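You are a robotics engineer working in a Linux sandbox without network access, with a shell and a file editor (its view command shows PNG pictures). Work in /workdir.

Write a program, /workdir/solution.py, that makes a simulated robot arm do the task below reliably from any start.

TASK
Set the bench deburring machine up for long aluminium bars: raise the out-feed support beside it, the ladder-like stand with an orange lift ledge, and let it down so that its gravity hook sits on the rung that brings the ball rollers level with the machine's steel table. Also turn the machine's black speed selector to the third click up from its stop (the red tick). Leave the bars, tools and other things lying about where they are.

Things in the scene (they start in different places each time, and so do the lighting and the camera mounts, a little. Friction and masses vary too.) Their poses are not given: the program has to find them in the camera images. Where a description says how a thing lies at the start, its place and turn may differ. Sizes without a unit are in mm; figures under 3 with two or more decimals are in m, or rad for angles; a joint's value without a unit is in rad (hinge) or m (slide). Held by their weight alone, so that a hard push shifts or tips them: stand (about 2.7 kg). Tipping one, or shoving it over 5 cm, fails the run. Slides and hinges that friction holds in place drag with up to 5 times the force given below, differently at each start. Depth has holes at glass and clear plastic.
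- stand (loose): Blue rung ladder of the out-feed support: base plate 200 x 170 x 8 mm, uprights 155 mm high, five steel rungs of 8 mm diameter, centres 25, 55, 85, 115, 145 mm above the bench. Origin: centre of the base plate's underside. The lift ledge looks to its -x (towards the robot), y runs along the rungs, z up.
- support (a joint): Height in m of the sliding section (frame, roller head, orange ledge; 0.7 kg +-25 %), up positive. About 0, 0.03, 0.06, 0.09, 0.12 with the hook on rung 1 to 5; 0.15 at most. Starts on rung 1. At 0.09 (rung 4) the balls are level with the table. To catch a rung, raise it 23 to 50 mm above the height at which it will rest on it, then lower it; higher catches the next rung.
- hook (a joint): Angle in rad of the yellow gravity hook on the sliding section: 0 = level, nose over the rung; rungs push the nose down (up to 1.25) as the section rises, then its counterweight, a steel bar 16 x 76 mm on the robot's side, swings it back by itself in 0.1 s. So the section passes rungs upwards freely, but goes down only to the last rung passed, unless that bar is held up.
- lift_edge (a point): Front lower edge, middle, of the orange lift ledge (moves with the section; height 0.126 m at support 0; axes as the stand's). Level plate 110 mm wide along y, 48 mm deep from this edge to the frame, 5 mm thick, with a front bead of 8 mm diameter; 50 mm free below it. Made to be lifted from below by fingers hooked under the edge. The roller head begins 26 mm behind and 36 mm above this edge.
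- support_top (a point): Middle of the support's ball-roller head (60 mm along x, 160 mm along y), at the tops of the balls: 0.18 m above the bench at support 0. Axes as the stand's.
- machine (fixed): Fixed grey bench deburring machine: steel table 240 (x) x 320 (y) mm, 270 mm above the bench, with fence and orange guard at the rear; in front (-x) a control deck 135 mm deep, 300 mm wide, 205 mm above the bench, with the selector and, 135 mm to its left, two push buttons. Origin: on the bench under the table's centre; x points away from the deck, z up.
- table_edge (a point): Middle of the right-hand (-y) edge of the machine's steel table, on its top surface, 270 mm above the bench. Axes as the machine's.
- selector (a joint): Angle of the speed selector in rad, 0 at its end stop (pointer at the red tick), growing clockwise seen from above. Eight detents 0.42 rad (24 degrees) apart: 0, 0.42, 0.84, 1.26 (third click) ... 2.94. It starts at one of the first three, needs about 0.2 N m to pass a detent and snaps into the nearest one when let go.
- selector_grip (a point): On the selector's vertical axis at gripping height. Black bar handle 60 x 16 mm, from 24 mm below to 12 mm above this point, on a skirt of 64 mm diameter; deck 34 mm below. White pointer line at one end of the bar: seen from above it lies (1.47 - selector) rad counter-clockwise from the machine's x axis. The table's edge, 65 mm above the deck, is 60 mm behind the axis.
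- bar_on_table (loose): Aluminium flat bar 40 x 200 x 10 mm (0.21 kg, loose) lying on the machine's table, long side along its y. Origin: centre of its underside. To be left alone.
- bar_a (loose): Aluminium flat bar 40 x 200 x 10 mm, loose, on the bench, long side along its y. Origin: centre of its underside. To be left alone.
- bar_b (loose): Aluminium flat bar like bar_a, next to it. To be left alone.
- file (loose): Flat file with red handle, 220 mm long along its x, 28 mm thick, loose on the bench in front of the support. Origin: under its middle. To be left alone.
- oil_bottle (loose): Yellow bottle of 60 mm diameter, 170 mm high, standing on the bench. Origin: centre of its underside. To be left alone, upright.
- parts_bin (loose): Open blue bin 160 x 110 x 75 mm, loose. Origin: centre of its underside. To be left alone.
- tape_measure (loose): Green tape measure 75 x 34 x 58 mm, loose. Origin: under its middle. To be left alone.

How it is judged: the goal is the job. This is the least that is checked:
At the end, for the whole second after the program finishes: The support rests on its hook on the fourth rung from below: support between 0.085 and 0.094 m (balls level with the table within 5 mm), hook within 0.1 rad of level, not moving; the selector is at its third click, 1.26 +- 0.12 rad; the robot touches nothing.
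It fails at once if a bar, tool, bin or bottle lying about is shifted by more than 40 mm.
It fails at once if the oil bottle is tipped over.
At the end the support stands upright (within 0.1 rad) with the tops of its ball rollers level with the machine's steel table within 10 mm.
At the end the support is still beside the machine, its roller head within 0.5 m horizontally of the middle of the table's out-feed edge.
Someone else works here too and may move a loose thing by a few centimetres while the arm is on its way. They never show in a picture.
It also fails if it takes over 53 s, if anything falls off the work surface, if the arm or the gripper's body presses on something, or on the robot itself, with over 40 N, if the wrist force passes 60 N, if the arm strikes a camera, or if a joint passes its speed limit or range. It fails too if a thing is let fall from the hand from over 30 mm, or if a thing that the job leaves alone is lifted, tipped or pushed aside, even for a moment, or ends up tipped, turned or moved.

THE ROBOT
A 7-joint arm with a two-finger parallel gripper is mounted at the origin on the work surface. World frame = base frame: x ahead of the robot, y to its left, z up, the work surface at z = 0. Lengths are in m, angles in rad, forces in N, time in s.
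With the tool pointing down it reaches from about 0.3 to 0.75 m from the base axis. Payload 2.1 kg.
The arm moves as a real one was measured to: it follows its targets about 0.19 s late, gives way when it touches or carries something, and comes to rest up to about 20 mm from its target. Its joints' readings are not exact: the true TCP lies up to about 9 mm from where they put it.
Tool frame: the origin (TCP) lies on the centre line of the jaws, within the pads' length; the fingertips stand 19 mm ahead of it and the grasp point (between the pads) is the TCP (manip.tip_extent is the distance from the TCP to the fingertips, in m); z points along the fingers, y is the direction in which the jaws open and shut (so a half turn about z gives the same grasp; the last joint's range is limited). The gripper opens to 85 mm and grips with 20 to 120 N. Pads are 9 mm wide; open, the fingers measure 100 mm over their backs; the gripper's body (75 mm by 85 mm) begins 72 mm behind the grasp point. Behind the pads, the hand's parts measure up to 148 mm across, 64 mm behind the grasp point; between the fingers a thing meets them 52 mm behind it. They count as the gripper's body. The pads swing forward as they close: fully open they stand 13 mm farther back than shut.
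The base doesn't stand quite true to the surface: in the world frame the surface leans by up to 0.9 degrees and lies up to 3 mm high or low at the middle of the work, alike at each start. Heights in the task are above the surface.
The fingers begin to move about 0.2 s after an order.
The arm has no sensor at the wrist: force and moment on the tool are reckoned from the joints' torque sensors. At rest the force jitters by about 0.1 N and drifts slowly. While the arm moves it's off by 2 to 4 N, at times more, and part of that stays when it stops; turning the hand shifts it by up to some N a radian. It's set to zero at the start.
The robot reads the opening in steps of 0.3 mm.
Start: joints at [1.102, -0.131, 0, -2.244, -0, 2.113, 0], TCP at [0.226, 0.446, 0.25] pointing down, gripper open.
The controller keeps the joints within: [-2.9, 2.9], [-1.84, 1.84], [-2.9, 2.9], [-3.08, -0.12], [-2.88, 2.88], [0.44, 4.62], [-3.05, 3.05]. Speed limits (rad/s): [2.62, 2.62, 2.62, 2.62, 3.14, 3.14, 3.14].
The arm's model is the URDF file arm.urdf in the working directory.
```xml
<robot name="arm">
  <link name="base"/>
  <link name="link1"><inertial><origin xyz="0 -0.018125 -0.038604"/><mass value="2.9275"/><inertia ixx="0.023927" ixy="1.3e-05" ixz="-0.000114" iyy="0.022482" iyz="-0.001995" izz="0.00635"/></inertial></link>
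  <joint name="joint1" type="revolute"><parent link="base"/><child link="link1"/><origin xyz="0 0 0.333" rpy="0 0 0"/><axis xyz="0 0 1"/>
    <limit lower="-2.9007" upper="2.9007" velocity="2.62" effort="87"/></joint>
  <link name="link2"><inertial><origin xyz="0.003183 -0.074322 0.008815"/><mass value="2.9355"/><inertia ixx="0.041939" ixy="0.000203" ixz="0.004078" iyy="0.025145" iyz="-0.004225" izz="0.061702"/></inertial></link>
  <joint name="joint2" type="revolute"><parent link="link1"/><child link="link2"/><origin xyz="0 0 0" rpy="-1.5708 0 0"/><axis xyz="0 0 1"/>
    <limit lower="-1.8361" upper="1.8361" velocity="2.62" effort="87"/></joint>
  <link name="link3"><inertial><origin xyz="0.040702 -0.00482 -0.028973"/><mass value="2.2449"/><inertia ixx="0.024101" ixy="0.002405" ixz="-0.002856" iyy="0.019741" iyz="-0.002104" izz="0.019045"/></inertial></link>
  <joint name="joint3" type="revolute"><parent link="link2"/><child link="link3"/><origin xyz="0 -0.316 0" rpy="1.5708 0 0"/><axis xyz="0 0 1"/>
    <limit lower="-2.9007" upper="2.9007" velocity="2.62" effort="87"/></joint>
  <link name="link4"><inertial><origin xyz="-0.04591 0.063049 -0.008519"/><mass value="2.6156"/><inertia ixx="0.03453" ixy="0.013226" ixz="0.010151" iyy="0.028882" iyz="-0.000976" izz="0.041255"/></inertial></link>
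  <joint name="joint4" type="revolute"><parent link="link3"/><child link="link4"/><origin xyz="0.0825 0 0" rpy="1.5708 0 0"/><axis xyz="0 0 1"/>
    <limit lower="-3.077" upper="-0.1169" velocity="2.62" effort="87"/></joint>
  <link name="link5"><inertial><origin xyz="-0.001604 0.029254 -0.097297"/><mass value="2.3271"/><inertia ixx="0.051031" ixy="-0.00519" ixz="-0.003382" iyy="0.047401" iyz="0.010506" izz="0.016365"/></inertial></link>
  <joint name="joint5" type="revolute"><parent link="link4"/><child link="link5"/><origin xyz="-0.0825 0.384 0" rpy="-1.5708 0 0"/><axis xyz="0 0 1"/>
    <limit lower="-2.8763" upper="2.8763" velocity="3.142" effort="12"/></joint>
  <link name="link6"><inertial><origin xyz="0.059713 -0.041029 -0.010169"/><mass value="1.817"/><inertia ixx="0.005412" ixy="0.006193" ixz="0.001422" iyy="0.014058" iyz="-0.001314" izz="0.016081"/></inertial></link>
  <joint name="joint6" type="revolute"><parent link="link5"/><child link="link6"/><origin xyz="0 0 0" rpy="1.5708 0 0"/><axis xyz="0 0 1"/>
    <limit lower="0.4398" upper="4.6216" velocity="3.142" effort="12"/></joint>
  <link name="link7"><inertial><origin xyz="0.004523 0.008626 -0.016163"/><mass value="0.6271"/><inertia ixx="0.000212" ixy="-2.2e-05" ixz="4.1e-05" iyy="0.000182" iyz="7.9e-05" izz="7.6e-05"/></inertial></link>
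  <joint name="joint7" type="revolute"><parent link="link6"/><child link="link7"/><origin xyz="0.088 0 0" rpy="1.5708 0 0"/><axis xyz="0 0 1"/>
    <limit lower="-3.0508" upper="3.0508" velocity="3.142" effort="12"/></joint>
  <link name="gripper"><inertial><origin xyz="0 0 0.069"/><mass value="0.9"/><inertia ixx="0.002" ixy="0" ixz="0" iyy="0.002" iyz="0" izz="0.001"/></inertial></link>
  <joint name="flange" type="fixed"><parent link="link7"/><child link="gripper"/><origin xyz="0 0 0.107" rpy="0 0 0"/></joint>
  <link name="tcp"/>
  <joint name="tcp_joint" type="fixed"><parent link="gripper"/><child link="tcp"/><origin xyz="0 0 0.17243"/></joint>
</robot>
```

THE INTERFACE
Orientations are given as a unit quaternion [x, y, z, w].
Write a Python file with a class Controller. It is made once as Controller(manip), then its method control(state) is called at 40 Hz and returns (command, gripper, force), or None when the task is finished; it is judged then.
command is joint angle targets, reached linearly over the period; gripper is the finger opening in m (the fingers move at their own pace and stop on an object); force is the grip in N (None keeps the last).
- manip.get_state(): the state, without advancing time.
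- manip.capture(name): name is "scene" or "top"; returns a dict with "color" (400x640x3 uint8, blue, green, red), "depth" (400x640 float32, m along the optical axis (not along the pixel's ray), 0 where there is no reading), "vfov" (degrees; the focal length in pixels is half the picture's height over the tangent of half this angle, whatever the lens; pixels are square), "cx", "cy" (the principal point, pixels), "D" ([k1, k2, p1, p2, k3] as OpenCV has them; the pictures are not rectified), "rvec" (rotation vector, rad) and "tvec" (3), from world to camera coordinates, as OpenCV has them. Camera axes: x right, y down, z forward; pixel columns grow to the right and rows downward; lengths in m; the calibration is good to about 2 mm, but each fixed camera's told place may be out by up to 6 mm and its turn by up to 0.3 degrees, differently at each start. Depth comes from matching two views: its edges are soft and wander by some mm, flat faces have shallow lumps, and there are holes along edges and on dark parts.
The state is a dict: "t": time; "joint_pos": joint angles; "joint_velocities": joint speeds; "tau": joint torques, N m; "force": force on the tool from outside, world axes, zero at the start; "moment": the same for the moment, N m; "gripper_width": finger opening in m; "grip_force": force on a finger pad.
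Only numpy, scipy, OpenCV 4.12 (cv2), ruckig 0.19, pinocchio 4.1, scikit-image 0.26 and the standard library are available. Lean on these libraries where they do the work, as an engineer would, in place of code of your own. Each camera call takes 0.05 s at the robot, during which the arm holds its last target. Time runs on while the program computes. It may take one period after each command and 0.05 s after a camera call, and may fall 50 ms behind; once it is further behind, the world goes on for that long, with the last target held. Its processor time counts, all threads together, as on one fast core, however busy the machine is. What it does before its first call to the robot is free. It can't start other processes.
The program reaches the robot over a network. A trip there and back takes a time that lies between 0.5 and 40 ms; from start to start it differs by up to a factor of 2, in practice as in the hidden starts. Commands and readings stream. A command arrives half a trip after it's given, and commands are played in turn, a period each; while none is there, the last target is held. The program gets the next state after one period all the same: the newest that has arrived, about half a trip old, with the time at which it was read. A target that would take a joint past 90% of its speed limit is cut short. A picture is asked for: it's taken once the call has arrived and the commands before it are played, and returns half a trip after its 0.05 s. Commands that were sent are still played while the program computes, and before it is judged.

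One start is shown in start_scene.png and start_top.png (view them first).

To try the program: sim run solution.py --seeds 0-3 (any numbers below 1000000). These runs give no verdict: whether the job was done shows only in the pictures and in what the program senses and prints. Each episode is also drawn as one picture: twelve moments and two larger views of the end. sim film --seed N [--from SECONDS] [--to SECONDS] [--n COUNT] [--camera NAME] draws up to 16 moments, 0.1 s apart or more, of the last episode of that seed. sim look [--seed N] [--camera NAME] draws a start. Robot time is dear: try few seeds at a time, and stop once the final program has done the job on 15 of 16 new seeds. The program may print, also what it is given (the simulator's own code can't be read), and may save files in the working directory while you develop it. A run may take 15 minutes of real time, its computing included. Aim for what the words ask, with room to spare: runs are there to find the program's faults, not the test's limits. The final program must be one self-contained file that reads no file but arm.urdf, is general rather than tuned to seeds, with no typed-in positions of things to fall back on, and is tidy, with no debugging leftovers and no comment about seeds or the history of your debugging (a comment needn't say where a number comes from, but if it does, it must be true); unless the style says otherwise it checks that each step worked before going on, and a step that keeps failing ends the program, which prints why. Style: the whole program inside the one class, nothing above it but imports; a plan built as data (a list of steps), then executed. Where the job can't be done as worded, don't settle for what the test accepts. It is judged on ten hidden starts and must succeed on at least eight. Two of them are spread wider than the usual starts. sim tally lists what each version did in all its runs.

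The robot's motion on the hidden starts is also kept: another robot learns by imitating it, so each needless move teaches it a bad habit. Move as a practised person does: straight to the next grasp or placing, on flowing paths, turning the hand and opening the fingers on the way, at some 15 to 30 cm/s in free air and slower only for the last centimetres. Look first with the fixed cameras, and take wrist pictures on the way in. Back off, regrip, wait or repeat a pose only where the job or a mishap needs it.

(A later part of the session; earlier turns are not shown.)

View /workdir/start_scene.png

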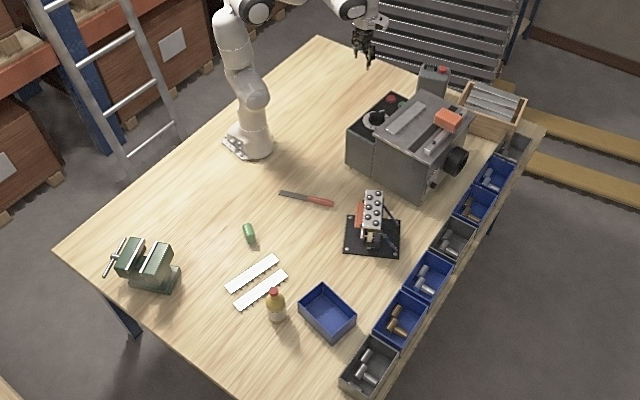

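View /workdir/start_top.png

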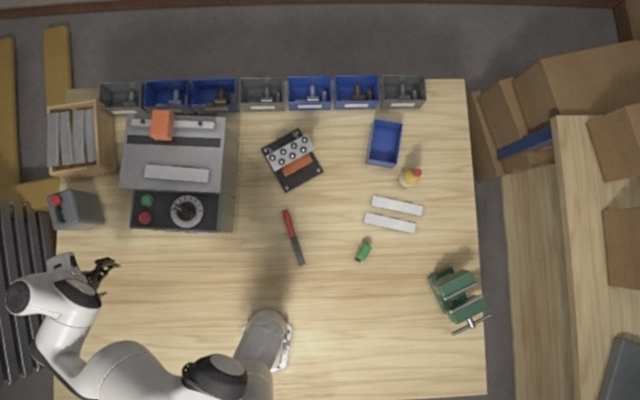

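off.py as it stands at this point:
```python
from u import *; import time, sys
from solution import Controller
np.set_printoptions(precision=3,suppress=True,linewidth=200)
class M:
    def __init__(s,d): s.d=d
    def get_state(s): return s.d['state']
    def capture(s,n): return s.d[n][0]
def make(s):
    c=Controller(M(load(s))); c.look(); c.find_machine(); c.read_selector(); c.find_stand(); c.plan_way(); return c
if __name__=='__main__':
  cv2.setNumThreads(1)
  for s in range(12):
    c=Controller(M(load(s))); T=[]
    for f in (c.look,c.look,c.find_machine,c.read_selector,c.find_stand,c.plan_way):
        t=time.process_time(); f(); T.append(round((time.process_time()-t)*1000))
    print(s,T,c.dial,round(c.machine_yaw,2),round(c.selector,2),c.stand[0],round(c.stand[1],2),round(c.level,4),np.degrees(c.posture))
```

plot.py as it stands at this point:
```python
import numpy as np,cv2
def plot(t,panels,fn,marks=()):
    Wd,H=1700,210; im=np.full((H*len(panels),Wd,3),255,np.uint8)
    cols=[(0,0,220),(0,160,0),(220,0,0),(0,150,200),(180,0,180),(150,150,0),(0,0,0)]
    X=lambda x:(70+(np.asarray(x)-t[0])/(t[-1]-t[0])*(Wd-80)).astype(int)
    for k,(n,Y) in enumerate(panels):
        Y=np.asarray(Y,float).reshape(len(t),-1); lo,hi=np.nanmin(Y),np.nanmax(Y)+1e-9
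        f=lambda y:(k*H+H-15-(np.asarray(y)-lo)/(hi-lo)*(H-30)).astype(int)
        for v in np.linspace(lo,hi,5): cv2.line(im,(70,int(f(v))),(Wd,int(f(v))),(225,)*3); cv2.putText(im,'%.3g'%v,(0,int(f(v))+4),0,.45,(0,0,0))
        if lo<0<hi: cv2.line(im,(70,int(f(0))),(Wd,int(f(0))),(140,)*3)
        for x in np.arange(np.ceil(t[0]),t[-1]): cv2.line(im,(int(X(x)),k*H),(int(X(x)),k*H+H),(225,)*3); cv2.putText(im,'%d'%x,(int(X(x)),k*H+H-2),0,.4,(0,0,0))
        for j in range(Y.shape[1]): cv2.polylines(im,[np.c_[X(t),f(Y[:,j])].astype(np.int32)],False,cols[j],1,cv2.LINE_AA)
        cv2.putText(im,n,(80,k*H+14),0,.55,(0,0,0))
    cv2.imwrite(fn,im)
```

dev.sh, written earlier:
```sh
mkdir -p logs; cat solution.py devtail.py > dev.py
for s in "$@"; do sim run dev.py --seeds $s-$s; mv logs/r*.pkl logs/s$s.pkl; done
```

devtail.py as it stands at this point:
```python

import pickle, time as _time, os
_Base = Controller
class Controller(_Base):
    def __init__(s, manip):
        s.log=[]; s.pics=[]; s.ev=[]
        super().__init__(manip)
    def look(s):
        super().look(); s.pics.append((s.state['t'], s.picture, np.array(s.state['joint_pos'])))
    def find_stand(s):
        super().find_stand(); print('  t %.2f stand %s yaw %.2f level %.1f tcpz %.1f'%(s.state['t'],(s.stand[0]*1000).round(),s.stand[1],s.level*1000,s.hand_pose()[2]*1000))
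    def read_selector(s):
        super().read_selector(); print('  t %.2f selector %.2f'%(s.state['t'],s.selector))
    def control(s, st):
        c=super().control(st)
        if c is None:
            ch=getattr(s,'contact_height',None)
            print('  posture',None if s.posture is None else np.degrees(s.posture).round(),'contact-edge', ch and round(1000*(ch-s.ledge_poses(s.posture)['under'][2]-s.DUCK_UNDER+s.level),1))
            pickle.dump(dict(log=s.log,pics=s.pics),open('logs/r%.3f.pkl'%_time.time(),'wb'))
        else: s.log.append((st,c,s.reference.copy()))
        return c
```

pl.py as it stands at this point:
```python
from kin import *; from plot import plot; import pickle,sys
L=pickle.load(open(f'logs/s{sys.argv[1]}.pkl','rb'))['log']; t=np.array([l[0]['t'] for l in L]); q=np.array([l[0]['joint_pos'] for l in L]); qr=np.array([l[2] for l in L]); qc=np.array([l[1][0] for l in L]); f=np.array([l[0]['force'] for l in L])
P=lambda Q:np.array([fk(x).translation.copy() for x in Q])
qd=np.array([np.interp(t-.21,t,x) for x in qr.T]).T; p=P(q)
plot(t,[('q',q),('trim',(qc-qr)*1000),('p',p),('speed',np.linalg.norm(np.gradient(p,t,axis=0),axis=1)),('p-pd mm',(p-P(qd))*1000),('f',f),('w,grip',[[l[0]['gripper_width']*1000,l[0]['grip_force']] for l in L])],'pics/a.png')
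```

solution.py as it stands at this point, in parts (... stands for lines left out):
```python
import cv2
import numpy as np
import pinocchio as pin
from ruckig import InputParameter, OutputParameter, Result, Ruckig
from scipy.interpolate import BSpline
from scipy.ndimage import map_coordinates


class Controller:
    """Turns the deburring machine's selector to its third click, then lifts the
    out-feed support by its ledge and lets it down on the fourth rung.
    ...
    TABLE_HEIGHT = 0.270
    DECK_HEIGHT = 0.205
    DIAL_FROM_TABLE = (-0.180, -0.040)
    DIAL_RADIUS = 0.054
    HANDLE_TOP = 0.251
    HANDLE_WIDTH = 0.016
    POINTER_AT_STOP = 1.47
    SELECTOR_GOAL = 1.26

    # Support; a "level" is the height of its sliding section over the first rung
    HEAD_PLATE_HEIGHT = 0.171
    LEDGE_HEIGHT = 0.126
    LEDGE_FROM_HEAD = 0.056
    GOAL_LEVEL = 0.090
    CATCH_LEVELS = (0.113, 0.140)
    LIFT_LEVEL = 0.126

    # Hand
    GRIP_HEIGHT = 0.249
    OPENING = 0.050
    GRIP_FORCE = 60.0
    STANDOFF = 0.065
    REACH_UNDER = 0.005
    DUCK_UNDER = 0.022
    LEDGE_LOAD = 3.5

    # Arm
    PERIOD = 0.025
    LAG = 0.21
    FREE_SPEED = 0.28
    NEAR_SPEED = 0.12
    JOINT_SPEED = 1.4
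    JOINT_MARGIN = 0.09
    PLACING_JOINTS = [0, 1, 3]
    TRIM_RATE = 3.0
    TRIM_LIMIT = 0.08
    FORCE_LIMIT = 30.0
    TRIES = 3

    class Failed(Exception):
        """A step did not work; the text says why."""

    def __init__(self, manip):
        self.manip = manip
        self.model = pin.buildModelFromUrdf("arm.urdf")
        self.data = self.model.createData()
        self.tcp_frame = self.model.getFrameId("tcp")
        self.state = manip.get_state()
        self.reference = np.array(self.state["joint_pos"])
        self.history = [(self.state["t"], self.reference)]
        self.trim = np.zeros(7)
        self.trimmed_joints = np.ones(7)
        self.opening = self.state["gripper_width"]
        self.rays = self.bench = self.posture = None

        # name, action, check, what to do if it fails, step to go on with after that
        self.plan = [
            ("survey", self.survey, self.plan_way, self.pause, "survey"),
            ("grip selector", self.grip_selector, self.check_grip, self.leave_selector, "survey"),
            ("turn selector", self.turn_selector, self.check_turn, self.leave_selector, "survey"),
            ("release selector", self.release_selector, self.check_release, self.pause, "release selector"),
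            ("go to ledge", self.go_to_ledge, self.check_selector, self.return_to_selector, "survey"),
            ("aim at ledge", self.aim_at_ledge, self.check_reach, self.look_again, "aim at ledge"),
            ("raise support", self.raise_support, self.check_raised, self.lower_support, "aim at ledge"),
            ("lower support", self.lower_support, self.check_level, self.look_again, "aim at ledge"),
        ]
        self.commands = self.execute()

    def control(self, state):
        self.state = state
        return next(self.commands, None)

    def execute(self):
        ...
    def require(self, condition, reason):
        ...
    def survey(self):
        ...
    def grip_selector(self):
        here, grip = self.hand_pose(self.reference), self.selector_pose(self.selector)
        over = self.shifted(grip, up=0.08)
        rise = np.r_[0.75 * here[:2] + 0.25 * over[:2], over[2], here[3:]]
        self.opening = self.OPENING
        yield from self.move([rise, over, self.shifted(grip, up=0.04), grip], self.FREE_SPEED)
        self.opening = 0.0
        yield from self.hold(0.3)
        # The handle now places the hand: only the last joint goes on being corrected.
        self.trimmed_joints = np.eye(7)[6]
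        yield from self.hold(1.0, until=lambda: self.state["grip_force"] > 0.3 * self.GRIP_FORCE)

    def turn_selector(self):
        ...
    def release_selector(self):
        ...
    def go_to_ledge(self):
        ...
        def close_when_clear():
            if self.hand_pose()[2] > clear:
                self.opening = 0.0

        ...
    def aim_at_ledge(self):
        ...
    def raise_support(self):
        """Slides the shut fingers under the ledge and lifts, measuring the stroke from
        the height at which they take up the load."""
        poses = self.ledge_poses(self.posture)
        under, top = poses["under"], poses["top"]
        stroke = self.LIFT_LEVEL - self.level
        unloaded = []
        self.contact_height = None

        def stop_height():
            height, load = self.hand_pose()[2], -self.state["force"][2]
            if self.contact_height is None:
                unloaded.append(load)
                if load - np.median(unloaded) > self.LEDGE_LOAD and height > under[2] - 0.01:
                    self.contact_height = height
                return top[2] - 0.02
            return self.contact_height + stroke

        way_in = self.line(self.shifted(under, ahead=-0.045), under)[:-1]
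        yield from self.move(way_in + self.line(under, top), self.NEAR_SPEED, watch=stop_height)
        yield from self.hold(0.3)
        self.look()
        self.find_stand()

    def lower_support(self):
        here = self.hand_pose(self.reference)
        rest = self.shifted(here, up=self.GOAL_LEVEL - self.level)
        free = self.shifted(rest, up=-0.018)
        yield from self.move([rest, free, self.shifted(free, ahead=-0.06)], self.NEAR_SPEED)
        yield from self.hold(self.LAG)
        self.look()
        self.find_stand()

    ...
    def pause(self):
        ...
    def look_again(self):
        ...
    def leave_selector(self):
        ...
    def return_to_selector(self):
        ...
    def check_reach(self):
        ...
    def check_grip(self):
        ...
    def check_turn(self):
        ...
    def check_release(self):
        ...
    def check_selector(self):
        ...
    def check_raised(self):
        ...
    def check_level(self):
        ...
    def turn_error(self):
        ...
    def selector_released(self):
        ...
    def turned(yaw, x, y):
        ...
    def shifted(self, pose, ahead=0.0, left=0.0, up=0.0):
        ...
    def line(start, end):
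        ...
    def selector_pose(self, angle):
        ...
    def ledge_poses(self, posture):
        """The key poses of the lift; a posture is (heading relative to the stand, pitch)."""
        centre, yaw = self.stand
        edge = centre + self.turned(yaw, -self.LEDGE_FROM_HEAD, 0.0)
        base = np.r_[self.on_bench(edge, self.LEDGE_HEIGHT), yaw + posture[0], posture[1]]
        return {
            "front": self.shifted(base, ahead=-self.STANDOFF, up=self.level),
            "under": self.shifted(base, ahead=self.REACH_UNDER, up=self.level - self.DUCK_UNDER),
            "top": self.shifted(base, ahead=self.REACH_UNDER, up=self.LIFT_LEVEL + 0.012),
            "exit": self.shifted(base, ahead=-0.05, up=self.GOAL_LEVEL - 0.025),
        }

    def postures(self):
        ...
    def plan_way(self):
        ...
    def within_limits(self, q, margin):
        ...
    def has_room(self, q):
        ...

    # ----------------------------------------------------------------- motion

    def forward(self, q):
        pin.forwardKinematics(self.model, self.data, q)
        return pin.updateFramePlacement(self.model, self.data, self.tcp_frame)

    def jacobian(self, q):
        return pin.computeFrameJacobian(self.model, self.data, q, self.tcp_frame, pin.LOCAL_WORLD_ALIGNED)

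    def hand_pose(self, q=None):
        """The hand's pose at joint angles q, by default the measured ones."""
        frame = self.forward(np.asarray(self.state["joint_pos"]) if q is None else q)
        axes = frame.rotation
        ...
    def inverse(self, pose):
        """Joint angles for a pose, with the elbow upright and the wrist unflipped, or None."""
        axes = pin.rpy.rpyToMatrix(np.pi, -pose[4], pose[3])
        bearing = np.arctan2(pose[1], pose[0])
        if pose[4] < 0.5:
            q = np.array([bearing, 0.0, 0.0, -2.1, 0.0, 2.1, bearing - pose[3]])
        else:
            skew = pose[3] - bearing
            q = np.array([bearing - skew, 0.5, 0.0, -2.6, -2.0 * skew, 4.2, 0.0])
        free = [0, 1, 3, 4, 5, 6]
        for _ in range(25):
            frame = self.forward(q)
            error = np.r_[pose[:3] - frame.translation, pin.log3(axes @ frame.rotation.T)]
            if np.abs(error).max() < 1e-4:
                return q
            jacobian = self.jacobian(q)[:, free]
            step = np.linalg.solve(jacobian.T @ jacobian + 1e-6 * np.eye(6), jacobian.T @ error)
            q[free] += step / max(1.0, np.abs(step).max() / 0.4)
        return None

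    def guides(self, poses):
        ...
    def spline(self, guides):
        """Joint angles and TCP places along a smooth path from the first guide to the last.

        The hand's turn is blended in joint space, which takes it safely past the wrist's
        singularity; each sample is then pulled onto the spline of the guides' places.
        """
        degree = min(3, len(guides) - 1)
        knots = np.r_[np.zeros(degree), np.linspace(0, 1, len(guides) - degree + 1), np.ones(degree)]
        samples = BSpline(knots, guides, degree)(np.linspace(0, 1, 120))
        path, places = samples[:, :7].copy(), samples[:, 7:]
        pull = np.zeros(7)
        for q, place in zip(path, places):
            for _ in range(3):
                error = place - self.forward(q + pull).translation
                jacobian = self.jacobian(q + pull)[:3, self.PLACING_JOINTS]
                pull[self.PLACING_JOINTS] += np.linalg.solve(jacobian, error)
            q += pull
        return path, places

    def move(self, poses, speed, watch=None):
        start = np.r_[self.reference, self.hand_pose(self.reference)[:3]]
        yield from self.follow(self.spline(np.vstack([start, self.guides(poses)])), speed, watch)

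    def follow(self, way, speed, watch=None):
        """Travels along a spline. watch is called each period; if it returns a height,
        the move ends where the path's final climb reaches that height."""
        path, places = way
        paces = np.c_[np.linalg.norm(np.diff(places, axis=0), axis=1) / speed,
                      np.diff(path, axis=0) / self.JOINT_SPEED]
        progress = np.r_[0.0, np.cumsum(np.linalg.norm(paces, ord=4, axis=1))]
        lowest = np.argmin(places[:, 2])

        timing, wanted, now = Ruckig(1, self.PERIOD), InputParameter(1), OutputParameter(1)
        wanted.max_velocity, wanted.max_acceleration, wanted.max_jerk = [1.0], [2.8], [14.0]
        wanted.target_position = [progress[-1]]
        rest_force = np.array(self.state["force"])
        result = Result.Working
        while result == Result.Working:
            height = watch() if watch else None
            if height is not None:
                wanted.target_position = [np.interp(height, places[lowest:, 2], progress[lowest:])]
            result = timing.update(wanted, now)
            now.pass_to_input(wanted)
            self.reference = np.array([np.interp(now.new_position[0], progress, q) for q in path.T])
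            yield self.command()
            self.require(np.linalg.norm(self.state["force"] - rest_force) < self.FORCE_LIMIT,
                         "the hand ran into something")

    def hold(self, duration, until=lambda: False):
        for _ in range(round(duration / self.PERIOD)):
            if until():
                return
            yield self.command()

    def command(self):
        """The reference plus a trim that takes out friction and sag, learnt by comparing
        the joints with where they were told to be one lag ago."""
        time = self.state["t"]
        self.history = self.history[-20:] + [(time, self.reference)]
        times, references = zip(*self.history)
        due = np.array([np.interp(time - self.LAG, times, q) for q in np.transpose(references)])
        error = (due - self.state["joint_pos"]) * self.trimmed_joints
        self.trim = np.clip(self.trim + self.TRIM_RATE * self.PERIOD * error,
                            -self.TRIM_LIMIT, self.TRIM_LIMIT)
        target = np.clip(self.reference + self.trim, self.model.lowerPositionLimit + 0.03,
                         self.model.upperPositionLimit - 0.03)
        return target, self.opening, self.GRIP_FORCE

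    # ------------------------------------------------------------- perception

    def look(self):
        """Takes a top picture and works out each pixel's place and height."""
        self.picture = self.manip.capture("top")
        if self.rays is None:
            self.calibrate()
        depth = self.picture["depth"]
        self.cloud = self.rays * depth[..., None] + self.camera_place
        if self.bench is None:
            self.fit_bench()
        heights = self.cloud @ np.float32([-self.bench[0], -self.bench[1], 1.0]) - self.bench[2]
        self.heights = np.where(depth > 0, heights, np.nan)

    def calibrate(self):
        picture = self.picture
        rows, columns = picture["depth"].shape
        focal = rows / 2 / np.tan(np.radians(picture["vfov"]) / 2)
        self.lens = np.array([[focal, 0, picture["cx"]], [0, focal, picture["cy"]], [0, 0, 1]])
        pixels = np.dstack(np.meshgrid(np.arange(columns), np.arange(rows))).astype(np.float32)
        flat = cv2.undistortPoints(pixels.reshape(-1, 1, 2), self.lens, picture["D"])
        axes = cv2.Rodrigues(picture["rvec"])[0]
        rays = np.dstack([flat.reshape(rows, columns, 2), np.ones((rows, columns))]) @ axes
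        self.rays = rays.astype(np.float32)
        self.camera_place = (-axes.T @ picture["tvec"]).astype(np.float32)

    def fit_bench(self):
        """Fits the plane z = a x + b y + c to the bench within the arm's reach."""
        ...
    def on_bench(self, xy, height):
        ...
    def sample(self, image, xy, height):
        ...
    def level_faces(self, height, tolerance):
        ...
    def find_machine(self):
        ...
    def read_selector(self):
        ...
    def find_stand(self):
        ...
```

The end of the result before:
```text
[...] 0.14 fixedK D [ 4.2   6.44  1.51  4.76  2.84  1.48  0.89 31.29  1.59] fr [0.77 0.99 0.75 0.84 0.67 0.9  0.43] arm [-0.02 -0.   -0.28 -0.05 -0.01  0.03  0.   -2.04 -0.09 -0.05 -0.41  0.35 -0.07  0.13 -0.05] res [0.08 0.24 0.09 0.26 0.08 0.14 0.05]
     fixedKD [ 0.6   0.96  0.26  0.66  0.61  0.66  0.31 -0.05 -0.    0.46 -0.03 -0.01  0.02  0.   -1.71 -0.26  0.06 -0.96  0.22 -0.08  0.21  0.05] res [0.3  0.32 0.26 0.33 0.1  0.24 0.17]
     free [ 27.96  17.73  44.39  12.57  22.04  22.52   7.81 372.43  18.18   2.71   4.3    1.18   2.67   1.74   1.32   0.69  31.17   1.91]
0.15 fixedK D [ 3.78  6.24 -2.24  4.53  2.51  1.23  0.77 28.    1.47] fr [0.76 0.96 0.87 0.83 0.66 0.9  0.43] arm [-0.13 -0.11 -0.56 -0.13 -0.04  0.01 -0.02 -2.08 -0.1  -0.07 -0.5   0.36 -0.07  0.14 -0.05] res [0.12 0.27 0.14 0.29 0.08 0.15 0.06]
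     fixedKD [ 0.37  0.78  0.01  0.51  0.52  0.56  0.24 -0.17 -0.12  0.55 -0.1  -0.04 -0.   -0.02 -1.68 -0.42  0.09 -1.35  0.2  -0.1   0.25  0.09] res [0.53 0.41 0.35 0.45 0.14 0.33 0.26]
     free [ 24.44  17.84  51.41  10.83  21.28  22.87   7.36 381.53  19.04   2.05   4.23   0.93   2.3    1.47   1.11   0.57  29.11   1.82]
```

```bash
cd /workdir; python3 - <<'E'
s=open('solution.py').read()
def rep(a,b,n=1):
    global s
    assert s.count(a)>=1,a
    s=s.replace(a,b)
rep('import BSpline','import BSpline, CubicSpline')
rep('''    LAG = 0.21
''','')
rep('''    TRIM_RATE = 3.0
    TRIM_LIMIT = 0.08
''','')
rep('''    TRIES = 3
''','''    TRIES = 3

    # How the arm follows its targets: springs and dampers in the joints and at the
    # flange, dry friction and a dead time, checked against recorded motion
    JOINT_SPRINGS = np.diag([40.0, 30.0, 50.0, 25.0, 35.0, 25.0, 10.0])
    JOINT_DAMPERS = np.diag([4.6, 6.5, 5.0, 5.0, 3.2, 1.9, 1.0])
    FLANGE_SPRINGS = np.diag([400.0] * 3 + [15.0] * 3)
    FLANGE_DAMPERS = np.diag([36.0] * 3 + [1.8] * 3)
    FRICTION = np.array([0.75, 1.0, 0.6, 0.85, 0.65, 0.85, 0.4])
    DEAD_TIME = 0.125
    OBSERVER_RATE = 5.0
    OBSERVER_LIMITS = np.array([8.0, 12.0, 8.0, 10.0, 4.0, 6.0, 1.5])
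''')
rep('''        self.history = [(self.state["t"], self.reference)]
        self.trim = np.zeros(7)
        self.trimmed_joints = np.ones(7)
''','''        self.friction = np.zeros(7)
        self.disturbance = np.zeros(7)
        self.observed_joints = np.ones(7)
        self.history = [np.r_[self.state["t"], self.reference, self.friction]]
        self.previous_state = self.state
''')
rep('''        self.state = manip.get_state()
''','''        self.flange_frame = self.model.getFrameId("gripper")
        self.state = manip.get_state()
''')
rep('trimmed_joints','observed_joints')
rep('self.hold(self.LAG)','self.hold(self.DEAD_TIME)')
rep('''        self.state = state
        return''','''        self.previous_state, self.state = self.state, state
        return''')
a=s.index('    def follow('); b=s.index('    # ------------------------------------------------------------- perception')
s=s[:a]+'''    def follow(self, way, speed, watch=None):
        """Travels along a spline, slowing for its last centimetres. watch is called each
        period; if it returns a height, the move ends where its final climb gets there."""
        path, places = way
        lengths = np.linalg.norm(np.diff(places, axis=0), axis=1)
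        speeds = np.minimum(speed, 0.08 + 3.5 * np.cumsum(lengths[::-1])[::-1])
        paces = np.c_[lengths / speeds, np.diff(path, axis=0) / self.JOINT_SPEED]
        progress = np.r_[0.0, np.cumsum(np.linalg.norm(paces, ord=4, axis=1) + 1e-6)]
        curve = CubicSpline(progress, path)
        lowest = np.argmin(places[:, 2])

        timing, wanted, now = Ruckig(1, self.PERIOD), InputParameter(1), OutputParameter(1)
        wanted.max_velocity, wanted.max_acceleration, wanted.max_jerk = [1.0], [2.8], [14.0]
        wanted.target_position = [progress[-1]]
        rest_force = np.array(self.state["force"])
        result = Result.Working
        while result == Result.Working:
            height = watch() if watch else None
            if height is not None:
                wanted.target_position = [np.interp(height, places[lowest:, 2], progress[lowest:])]
            result = timing.update(wanted, now)
            now.pass_to_input(wanted)
            done, rate, gain = now.new_position[0], now.new_velocity[0], now.new_acceleration[0]
            self.reference = curve(done)
            yield self.command(curve(done, 1) * rate, curve(done, 2) * rate ** 2 + curve(done, 1) * gain)
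            self.require(np.linalg.norm(self.state["force"] - rest_force) < self.FORCE_LIMIT,
                         "the hand ran into something")

    def hold(self, duration, until=lambda: False):
        for _ in range(round(duration / self.PERIOD)):
            if until():
                return
            yield self.command()

    def command(self, velocity=np.zeros(7), acceleration=np.zeros(7)):
        """The target whose pull keeps the soft arm on the reference against its inertia,
        damping and friction, and against the observed load."""
        self.observe()
        sliding = np.minimum(np.abs(velocity) * self.PERIOD / 0.003, 0.5)
        self.friction += sliding * (self.FRICTION * np.sign(velocity) - self.friction)
        stiffness, effort = self.arm_model(self.reference, velocity, acceleration)
        target = self.reference + np.linalg.solve(stiffness, effort + self.friction + self.disturbance)
        target = np.clip(target, self.model.lowerPositionLimit + 0.02, self.model.upperPositionLimit - 0.02)
        self.history = self.history[-12:] + [np.r_[self.state["t"], target, self.friction]]
        return target, self.opening, self.GRIP_FORCE

    def observe(self):
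        """Tracks the joint torques that the arm's model leaves unexplained."""
        state, previous = self.state, self.previous_state
        q, velocity = state["joint_pos"], state["joint_velocities"]
        acceleration = (velocity - previous["joint_velocities"]) / max(state["t"] - previous["t"], self.PERIOD)
        times, *columns = np.transpose(self.history)
        target, friction = np.split(np.array([np.interp(state["t"] - self.DEAD_TIME, times, column)
                                              for column in columns]), 2)
        stiffness, effort = self.arm_model(q, velocity, acceleration)
        surprise = stiffness @ (target - q) - effort - friction - self.disturbance
        self.disturbance = np.clip(
            self.disturbance + self.OBSERVER_RATE * self.PERIOD * self.observed_joints * surprise,
            -self.OBSERVER_LIMITS, self.OBSERVER_LIMITS)

    def arm_model(self, q, velocity, acceleration):
        """The arm's stiffness matrix, and the torques that a motion takes besides friction."""
        jacobian = self.jacobian(q, self.flange_frame)
        stiffness = self.JOINT_SPRINGS + jacobian.T @ self.FLANGE_SPRINGS @ jacobian
        damping = self.JOINT_DAMPERS + jacobian.T @ self.FLANGE_DAMPERS @ jacobian
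        return stiffness, damping @ velocity + pin.rnea(self.model, self.data, q, velocity, acceleration)

'''+s[b:]
rep('''    def jacobian(self, q):
        return pin.computeFrameJacobian(self.model, self.data, q, self.tcp_frame,''','''    def jacobian(self, q, frame):
        return pin.computeFrameJacobian(self.model, self.data, q, frame,''')
rep('self.jacobian(q)[','self.jacobian(q, self.tcp_frame)['); rep('self.jacobian(q + pull)','self.jacobian(q + pull, self.tcp_frame)')
rep('''        self.data = self.model.createData()
''','''        self.model.gravity = pin.Motion.Zero()  # the arm carries its own weight
        self.data = self.model.createData()
''')
rep('DUCK_UNDER = 0.022','DUCK_UNDER = 0.025'); rep('NEAR_SPEED = 0.12','NEAR_SPEED = 0.11')
rep('''        self.opening = 0.0
        yield from self.hold(0.3)''','''        self.opening = 0.0
        yield from self.hold(0.25)''')
open('solution.py','w').write(s)
E
cat > osim.py <<'E'
from off import *
import pinocchio as pin
from plot import plot
def run(seed,delay=.125,fr=1.,W=9.,show=False,**kw):
    c=make(seed); [setattr(c,k,v) for k,v in kw.items()]
    m=c.model; d=m.createData(); q=c.reference.copy(); v=np.zeros(7); cm=[(0,q.copy())]; log=[]; rs=np.random.RandomState(0)
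    Kq=np.diag([40,30,50,25,35,25,10.]);Dq=np.diag([4,6,5,5,3,2,1.]);Kx=np.diag([400]*3+[15.]*3);Dx=np.diag([37]*3+[2.]*3)
    FR=np.array([.8,1.1,.6,.9,.7,.88,.43])*fr; zc=c.ledge_poses(c.posture)['under'][2]+c.DUCK_UNDER-.01; S=dict(lift=0,rest=0,on=False)
    c.look=lambda:None
    def fs(): c.level=S['lift']
    c.find_stand=fs
    def seq():
        yield from c.grip_selector(); yield from c.turn_selector(); c.observed_joints=np.ones(7); yield from c.go_to_ledge(); yield from c.hold(.15)
        yield from c.raise_support(); print('  level %.1f'%(S['lift']*1000),end=''); S['rest']=.09; yield from c.lower_support()
    c.commands=seq(); t=0; f=np.zeros(3); edge=c.stand[0]+c.turned(c.stand[1],-.056,0)
    while True:
        cmd=c.control(dict(c.state,t=t,joint_pos=q.copy(),joint_velocities=v+rs.randn(7)*.002,force=f.copy(),grip_force=50*(t>2.7)))
        if cmd is None: break
        cm.append((t+1e-6,cmd[0])); cm=cm[-15:]; T=[x[0] for x in cm]; Q=np.array([x[1] for x in cm]); log.append((t,q.copy(),c.reference.copy(),cmd[0],f.copy(),c.disturbance.copy()))
        for k in range(10):
            h=.0025; qd=np.array([np.interp(t-delay,T,x) for x in Q.T])
            J=pin.computeFrameJacobian(m,d,q,c.flange_frame,pin.LOCAL_WORLD_ALIGNED).copy(); Jt=pin.computeFrameJacobian(m,d,q,c.tcp_frame,pin.LOCAL_WORLD_ALIGNED).copy(); p=c.forward(q).translation
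            f=np.zeros(3); S['lift']=S['rest']
            if c.turned(-c.stand[1],*(p[:2]-edge))[0]>-.015 and p[1]<0 and p[2]>zc+S['rest']: f[2]=-min(W,(p[2]-zc-S['rest'])*8000); S['lift']=p[2]-zc
            M=pin.crba(m,d,q); M=np.triu(M)+np.triu(M,1).T+np.diag([.15,.15,.15,.1,.05,.05,.03]); D=Dq+J.T@Dx@J+np.diag(FR/np.maximum(abs(v),.002))
            tau=(Kq+J.T@Kx@J)@(qd-q)-pin.nonLinearEffects(m,d,q,v)-1.8*J[2]+Jt[:3].T@f
            v=np.linalg.solve(M+h*D,M@v+h*tau); q=q+h*v; t+=h
    t,q,qr,qc,f,ds=map(np.array,zip(*log)); P=lambda Q:np.array([c.forward(x).translation.copy() for x in Q]); p=P(q)
    e=(p-P(np.array([np.interp(t-delay,t,x) for x in qr.T]).T))*1000; on=f[:,2]<-1
    print(' ',delay,fr,W,kw,'T %.1f'%t[-1],'free',abs(e[t<7]).max(0),'lift',abs(e[on]).max(0),'cmd speed',(abs(np.diff(qc,axis=0)).max()*40).round(2))
    if show: plot(t,[('q',q),('qc-qr',qc-qr),('p',p),('speed',np.linalg.norm(np.gradient(p,t,axis=0),axis=1)),('e',e),('f',f),('dist',ds)],'pics/a.png')
if __name__=='__main__':
    run(0,show=True)
    for w in (3,5,7):
        for dl,fr in ((.105,1.3),(.125,1),(.15,.7)): run(3,dl,fr,OBSERVER_RATE=w)
E
OMP_NUM_THREADS=1 python3 osim.py
```

View /workdir/pics/a.png

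```text
  level 125.4  0.125 1.0 9.0 {} T 11.3 free [2.976 2.495 5.987] lift [ 9.209  2.121 19.386] cmd speed 2.21
  level 125.7  0.105 1.3 9.0 {'OBSERVER_RATE': 3} T 12.5 free [5.494 4.748 8.266] lift [10.386  5.193 21.167] cmd speed 2.27
  level 127.2  0.125 1 9.0 {'OBSERVER_RATE': 3} T 12.5 free [3.398 3.098 6.125] lift [ 9.989  5.226 20.08 ] cmd speed 2.26
  level 130.7  0.15 0.7 9.0 {'OBSERVER_RATE': 3} T 12.5 free [6.135 8.878 8.727] lift [11.172  3.351 18.529] cmd speed 2.25
  level 126.8  0.105 1.3 9.0 {'OBSERVER_RATE': 5} T 12.5 free [5.737 5.1   8.654] lift [10.486  4.757 20.08 ] cmd speed 2.27
  level 128.7  0.125 1 9.0 {'OBSERVER_RATE': 5} T 12.5 free [3.585 2.707 6.37 ] lift [ 9.293  3.747 18.303] cmd speed 2.27
  level 131.9  0.15 0.7 9.0 {'OBSERVER_RATE': 5} T 12.5 free [ 6.155 10.344  9.511] lift [11.135  3.62  16.313] cmd speed 2.24
  level 127.3  0.105 1.3 9.0 {'OBSERVER_RATE': 7} T 12.5 free [5.804 5.455 8.96 ] lift [ 9.932  3.308 19.202] cmd speed 2.27
  level 129.3  0.125 1 9.0 {'OBSERVER_RATE': 7} T 12.5 free [3.848 2.869 6.593] lift [ 8.735  3.134 17.327] cmd speed 2.29
  level 132.3  0.15 0.7 9.0 {'OBSERVER_RATE': 7} T 12.6 free [ 6.235 10.799  9.525] lift [11.142  3.912 14.773] cmd speed 2.25
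```

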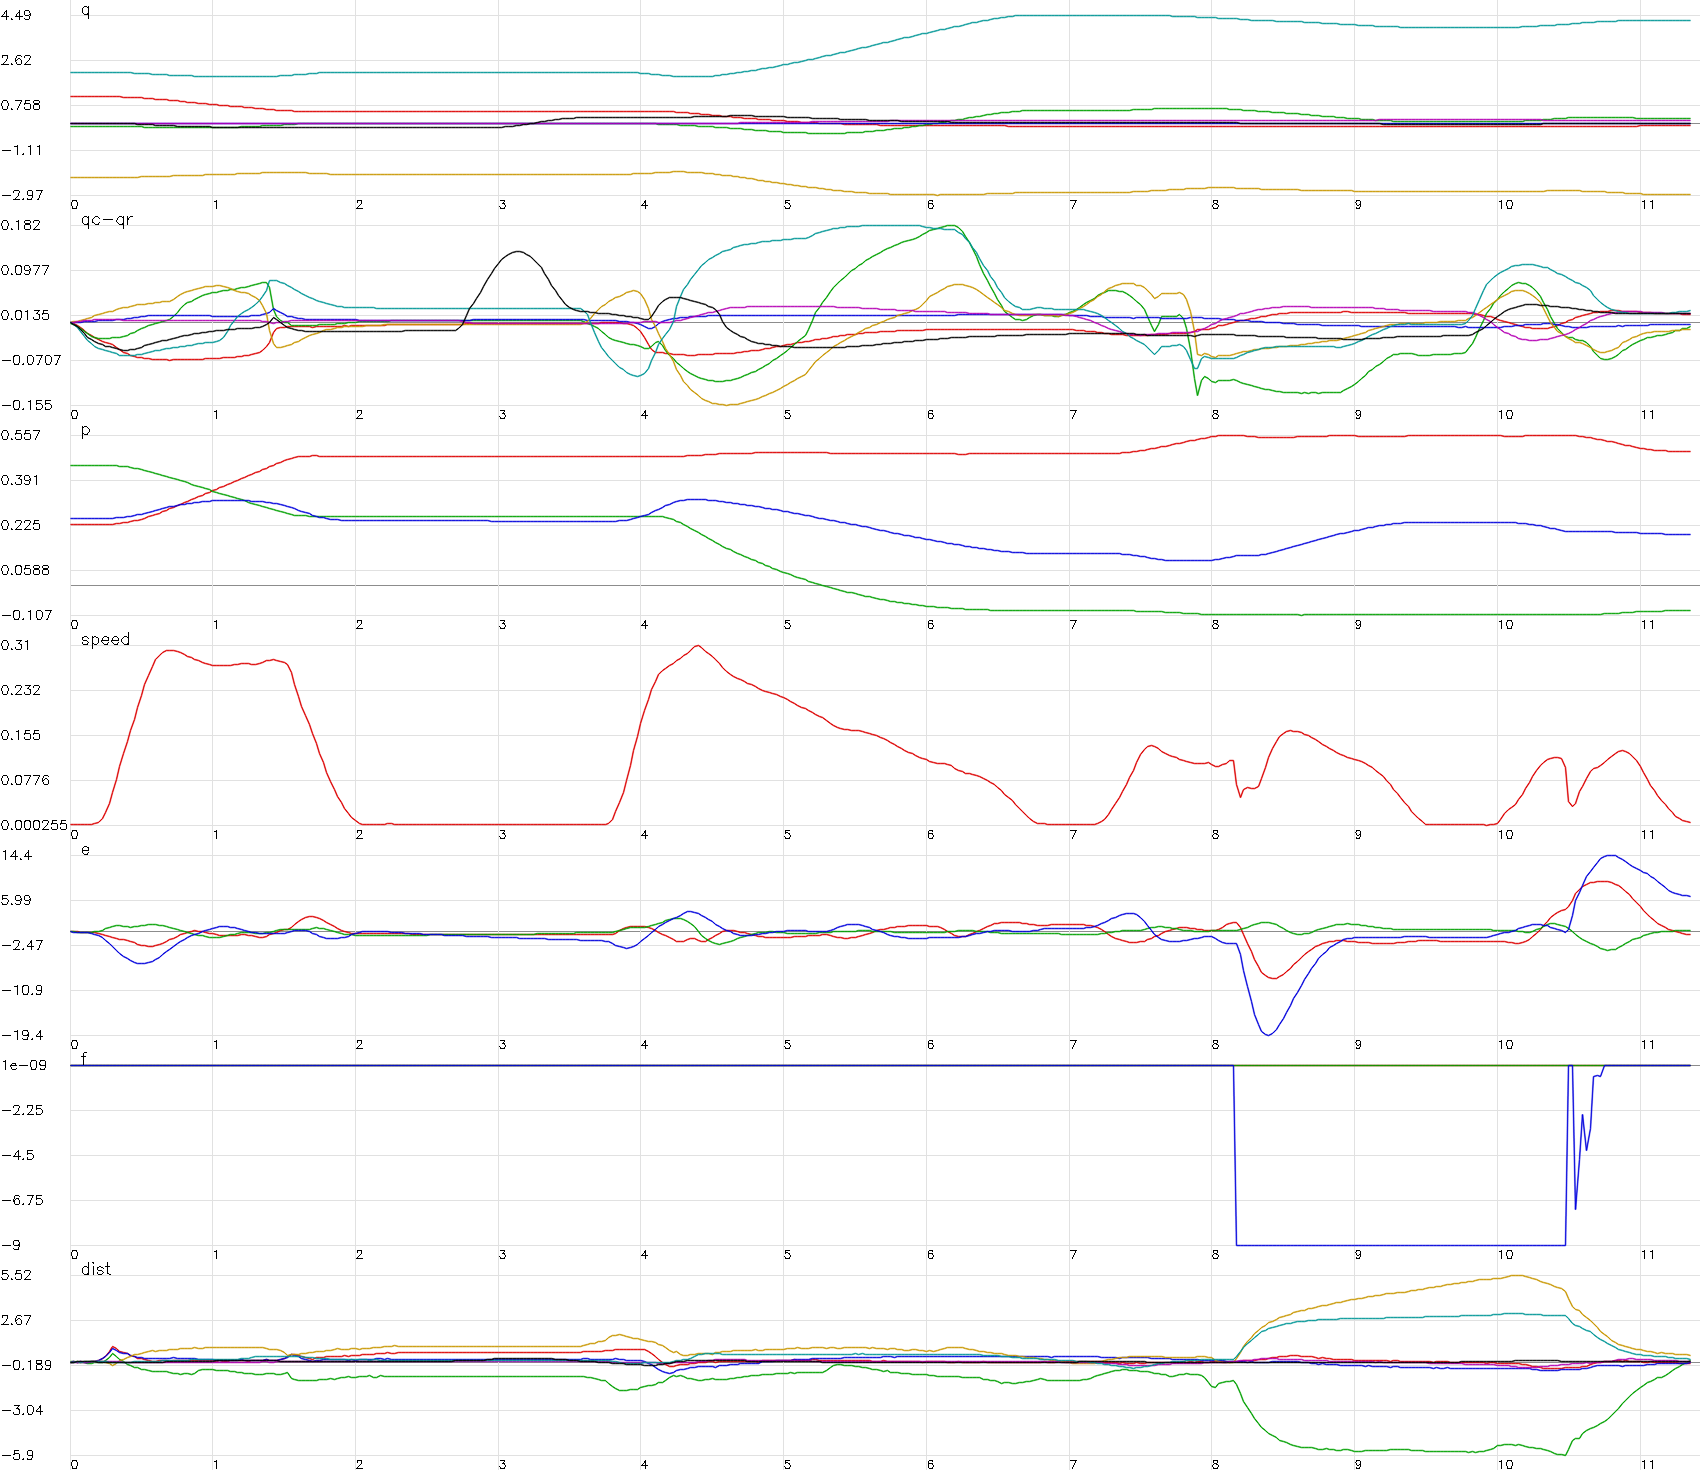

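```bash
cd /workdir; python3 - <<'E'
s=open('solution.py').read()
def rep(a,b,n=1):
    global s
    assert s.count(a)>=1,a
    s=s.replace(a,b)
rep('''    LEDGE_LOAD = 3.5
''','''    CONTACT_BELOW_EDGE = 0.008
    CONTACT_FORCE = 3.5
''')
rep('self.LEDGE_LOAD','self.CONTACT_FORCE')
rep('''    LIFT_LEVEL = 0.126
''','''    LIFT_LEVEL = 0.126
    SECTION_WEIGHT = 7.0
''')
rep('self.posture = None\n','self.posture = self.bearing_point = None\n')
rep('''        unloaded = []
''','''        self.bearing_point = self.shifted(under, up=self.DUCK_UNDER - self.CONTACT_BELOW_EDGE)[:3]
        unloaded = []
''')
rep('''        free = self.shifted(rest''','''        self.bearing_point = rest[:3]
        free = self.shifted(rest''')
rep('''        target = self.reference + np.linalg.solve(stiffness, effort + self.friction + self.disturbance)''','''        expected = self.friction + self.ledge_torques()
        target = self.reference + np.linalg.solve(stiffness, effort + expected + self.disturbance)''')
rep('target, self.friction]]','target, expected]]'); rep('target, friction = np','target, expected = np'); rep('- effort - friction -','- effort - expected -')
rep('''    def observe(self''','''    def ledge_torques(self):
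        """The torques that carry the sliding section while the reference is above bearing_point."""
        if self.bearing_point is None:
            return np.zeros(7)
        x, y, z = self.forward(self.reference).translation - self.bearing_point
        share = np.clip(0.5 + z / 0.012, 0, 1) * (np.hypot(x, y) < 0.02)
        return share * self.SECTION_WEIGHT * self.jacobian(self.reference, self.tcp_frame)[2]

    def observe(self''')
rep('ahead=-self.STANDOFF, up=self.level)','ahead=-self.STANDOFF, up=self.level - 0.015)')
open('solution.py','w').write(s)
E
sed -i 's/for w in (3,5,7)/for w in (5,)/' osim.py; OMP_NUM_THREADS=1 python3 osim.py; sed -i 's/t-.21/t-.125/' pl.py; bash dev.sh 0; python3 pl.py 0
```

View /workdir/pics/a.png

```text
  level 125.6  0.125 1.0 9.0 {} T 11.3 free [2.976 2.495 5.987] lift [2.789 1.707 4.5  ] cmd speed 2.25
  level 127.8  0.105 1.3 9.0 {'OBSERVER_RATE': 5} T 12.5 free [5.737 5.089 8.654] lift [2.083 2.44  6.029] cmd speed 2.28
  level 127.6  0.125 1 9.0 {'OBSERVER_RATE': 5} T 12.5 free [3.632 2.707 6.37 ] lift [2.863 1.457 4.3  ] cmd speed 2.28
  level 131.9  0.15 0.7 9.0 {'OBSERVER_RATE': 5} T 12.5 free [ 6.155 10.341  9.511] lift [5.248 2.091 6.378] cmd speed 2.26
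seed 0: ran (13.07 s)
  peaks (forces smoothed over 0.04 s; joint_speed as a share of its limit): {'wrist_N': 14.7, 'joint_speed': 0.44}
  printed:
      t 0.00 selector 0.83
      t 0.00 stand [ 606. -119.] yaw -0.22 level 0.4 tcpz 249.4
      t 3.54 stand [ 605. -119.] yaw -0.24 level 0.9 tcpz 241.4
      t 7.08 selector 1.30
      t 7.08 stand [ 605. -117.] yaw -0.23 level 0.8 tcpz 103.7
      t 9.96 stand [ 600. -115.] yaw -0.19 level 131.0 tcpz 243.3
      t 11.68 stand [ 600. -116.] yaw -0.18 level 90.6 tcpz 181.1
    Done: selector at 1.30 rad, support at 91 mm.
      posture [ 0. 62.] contact-edge -5.6
seed 0 drawn, picture: /workdir/pics/film_15_0.png
1 run
```

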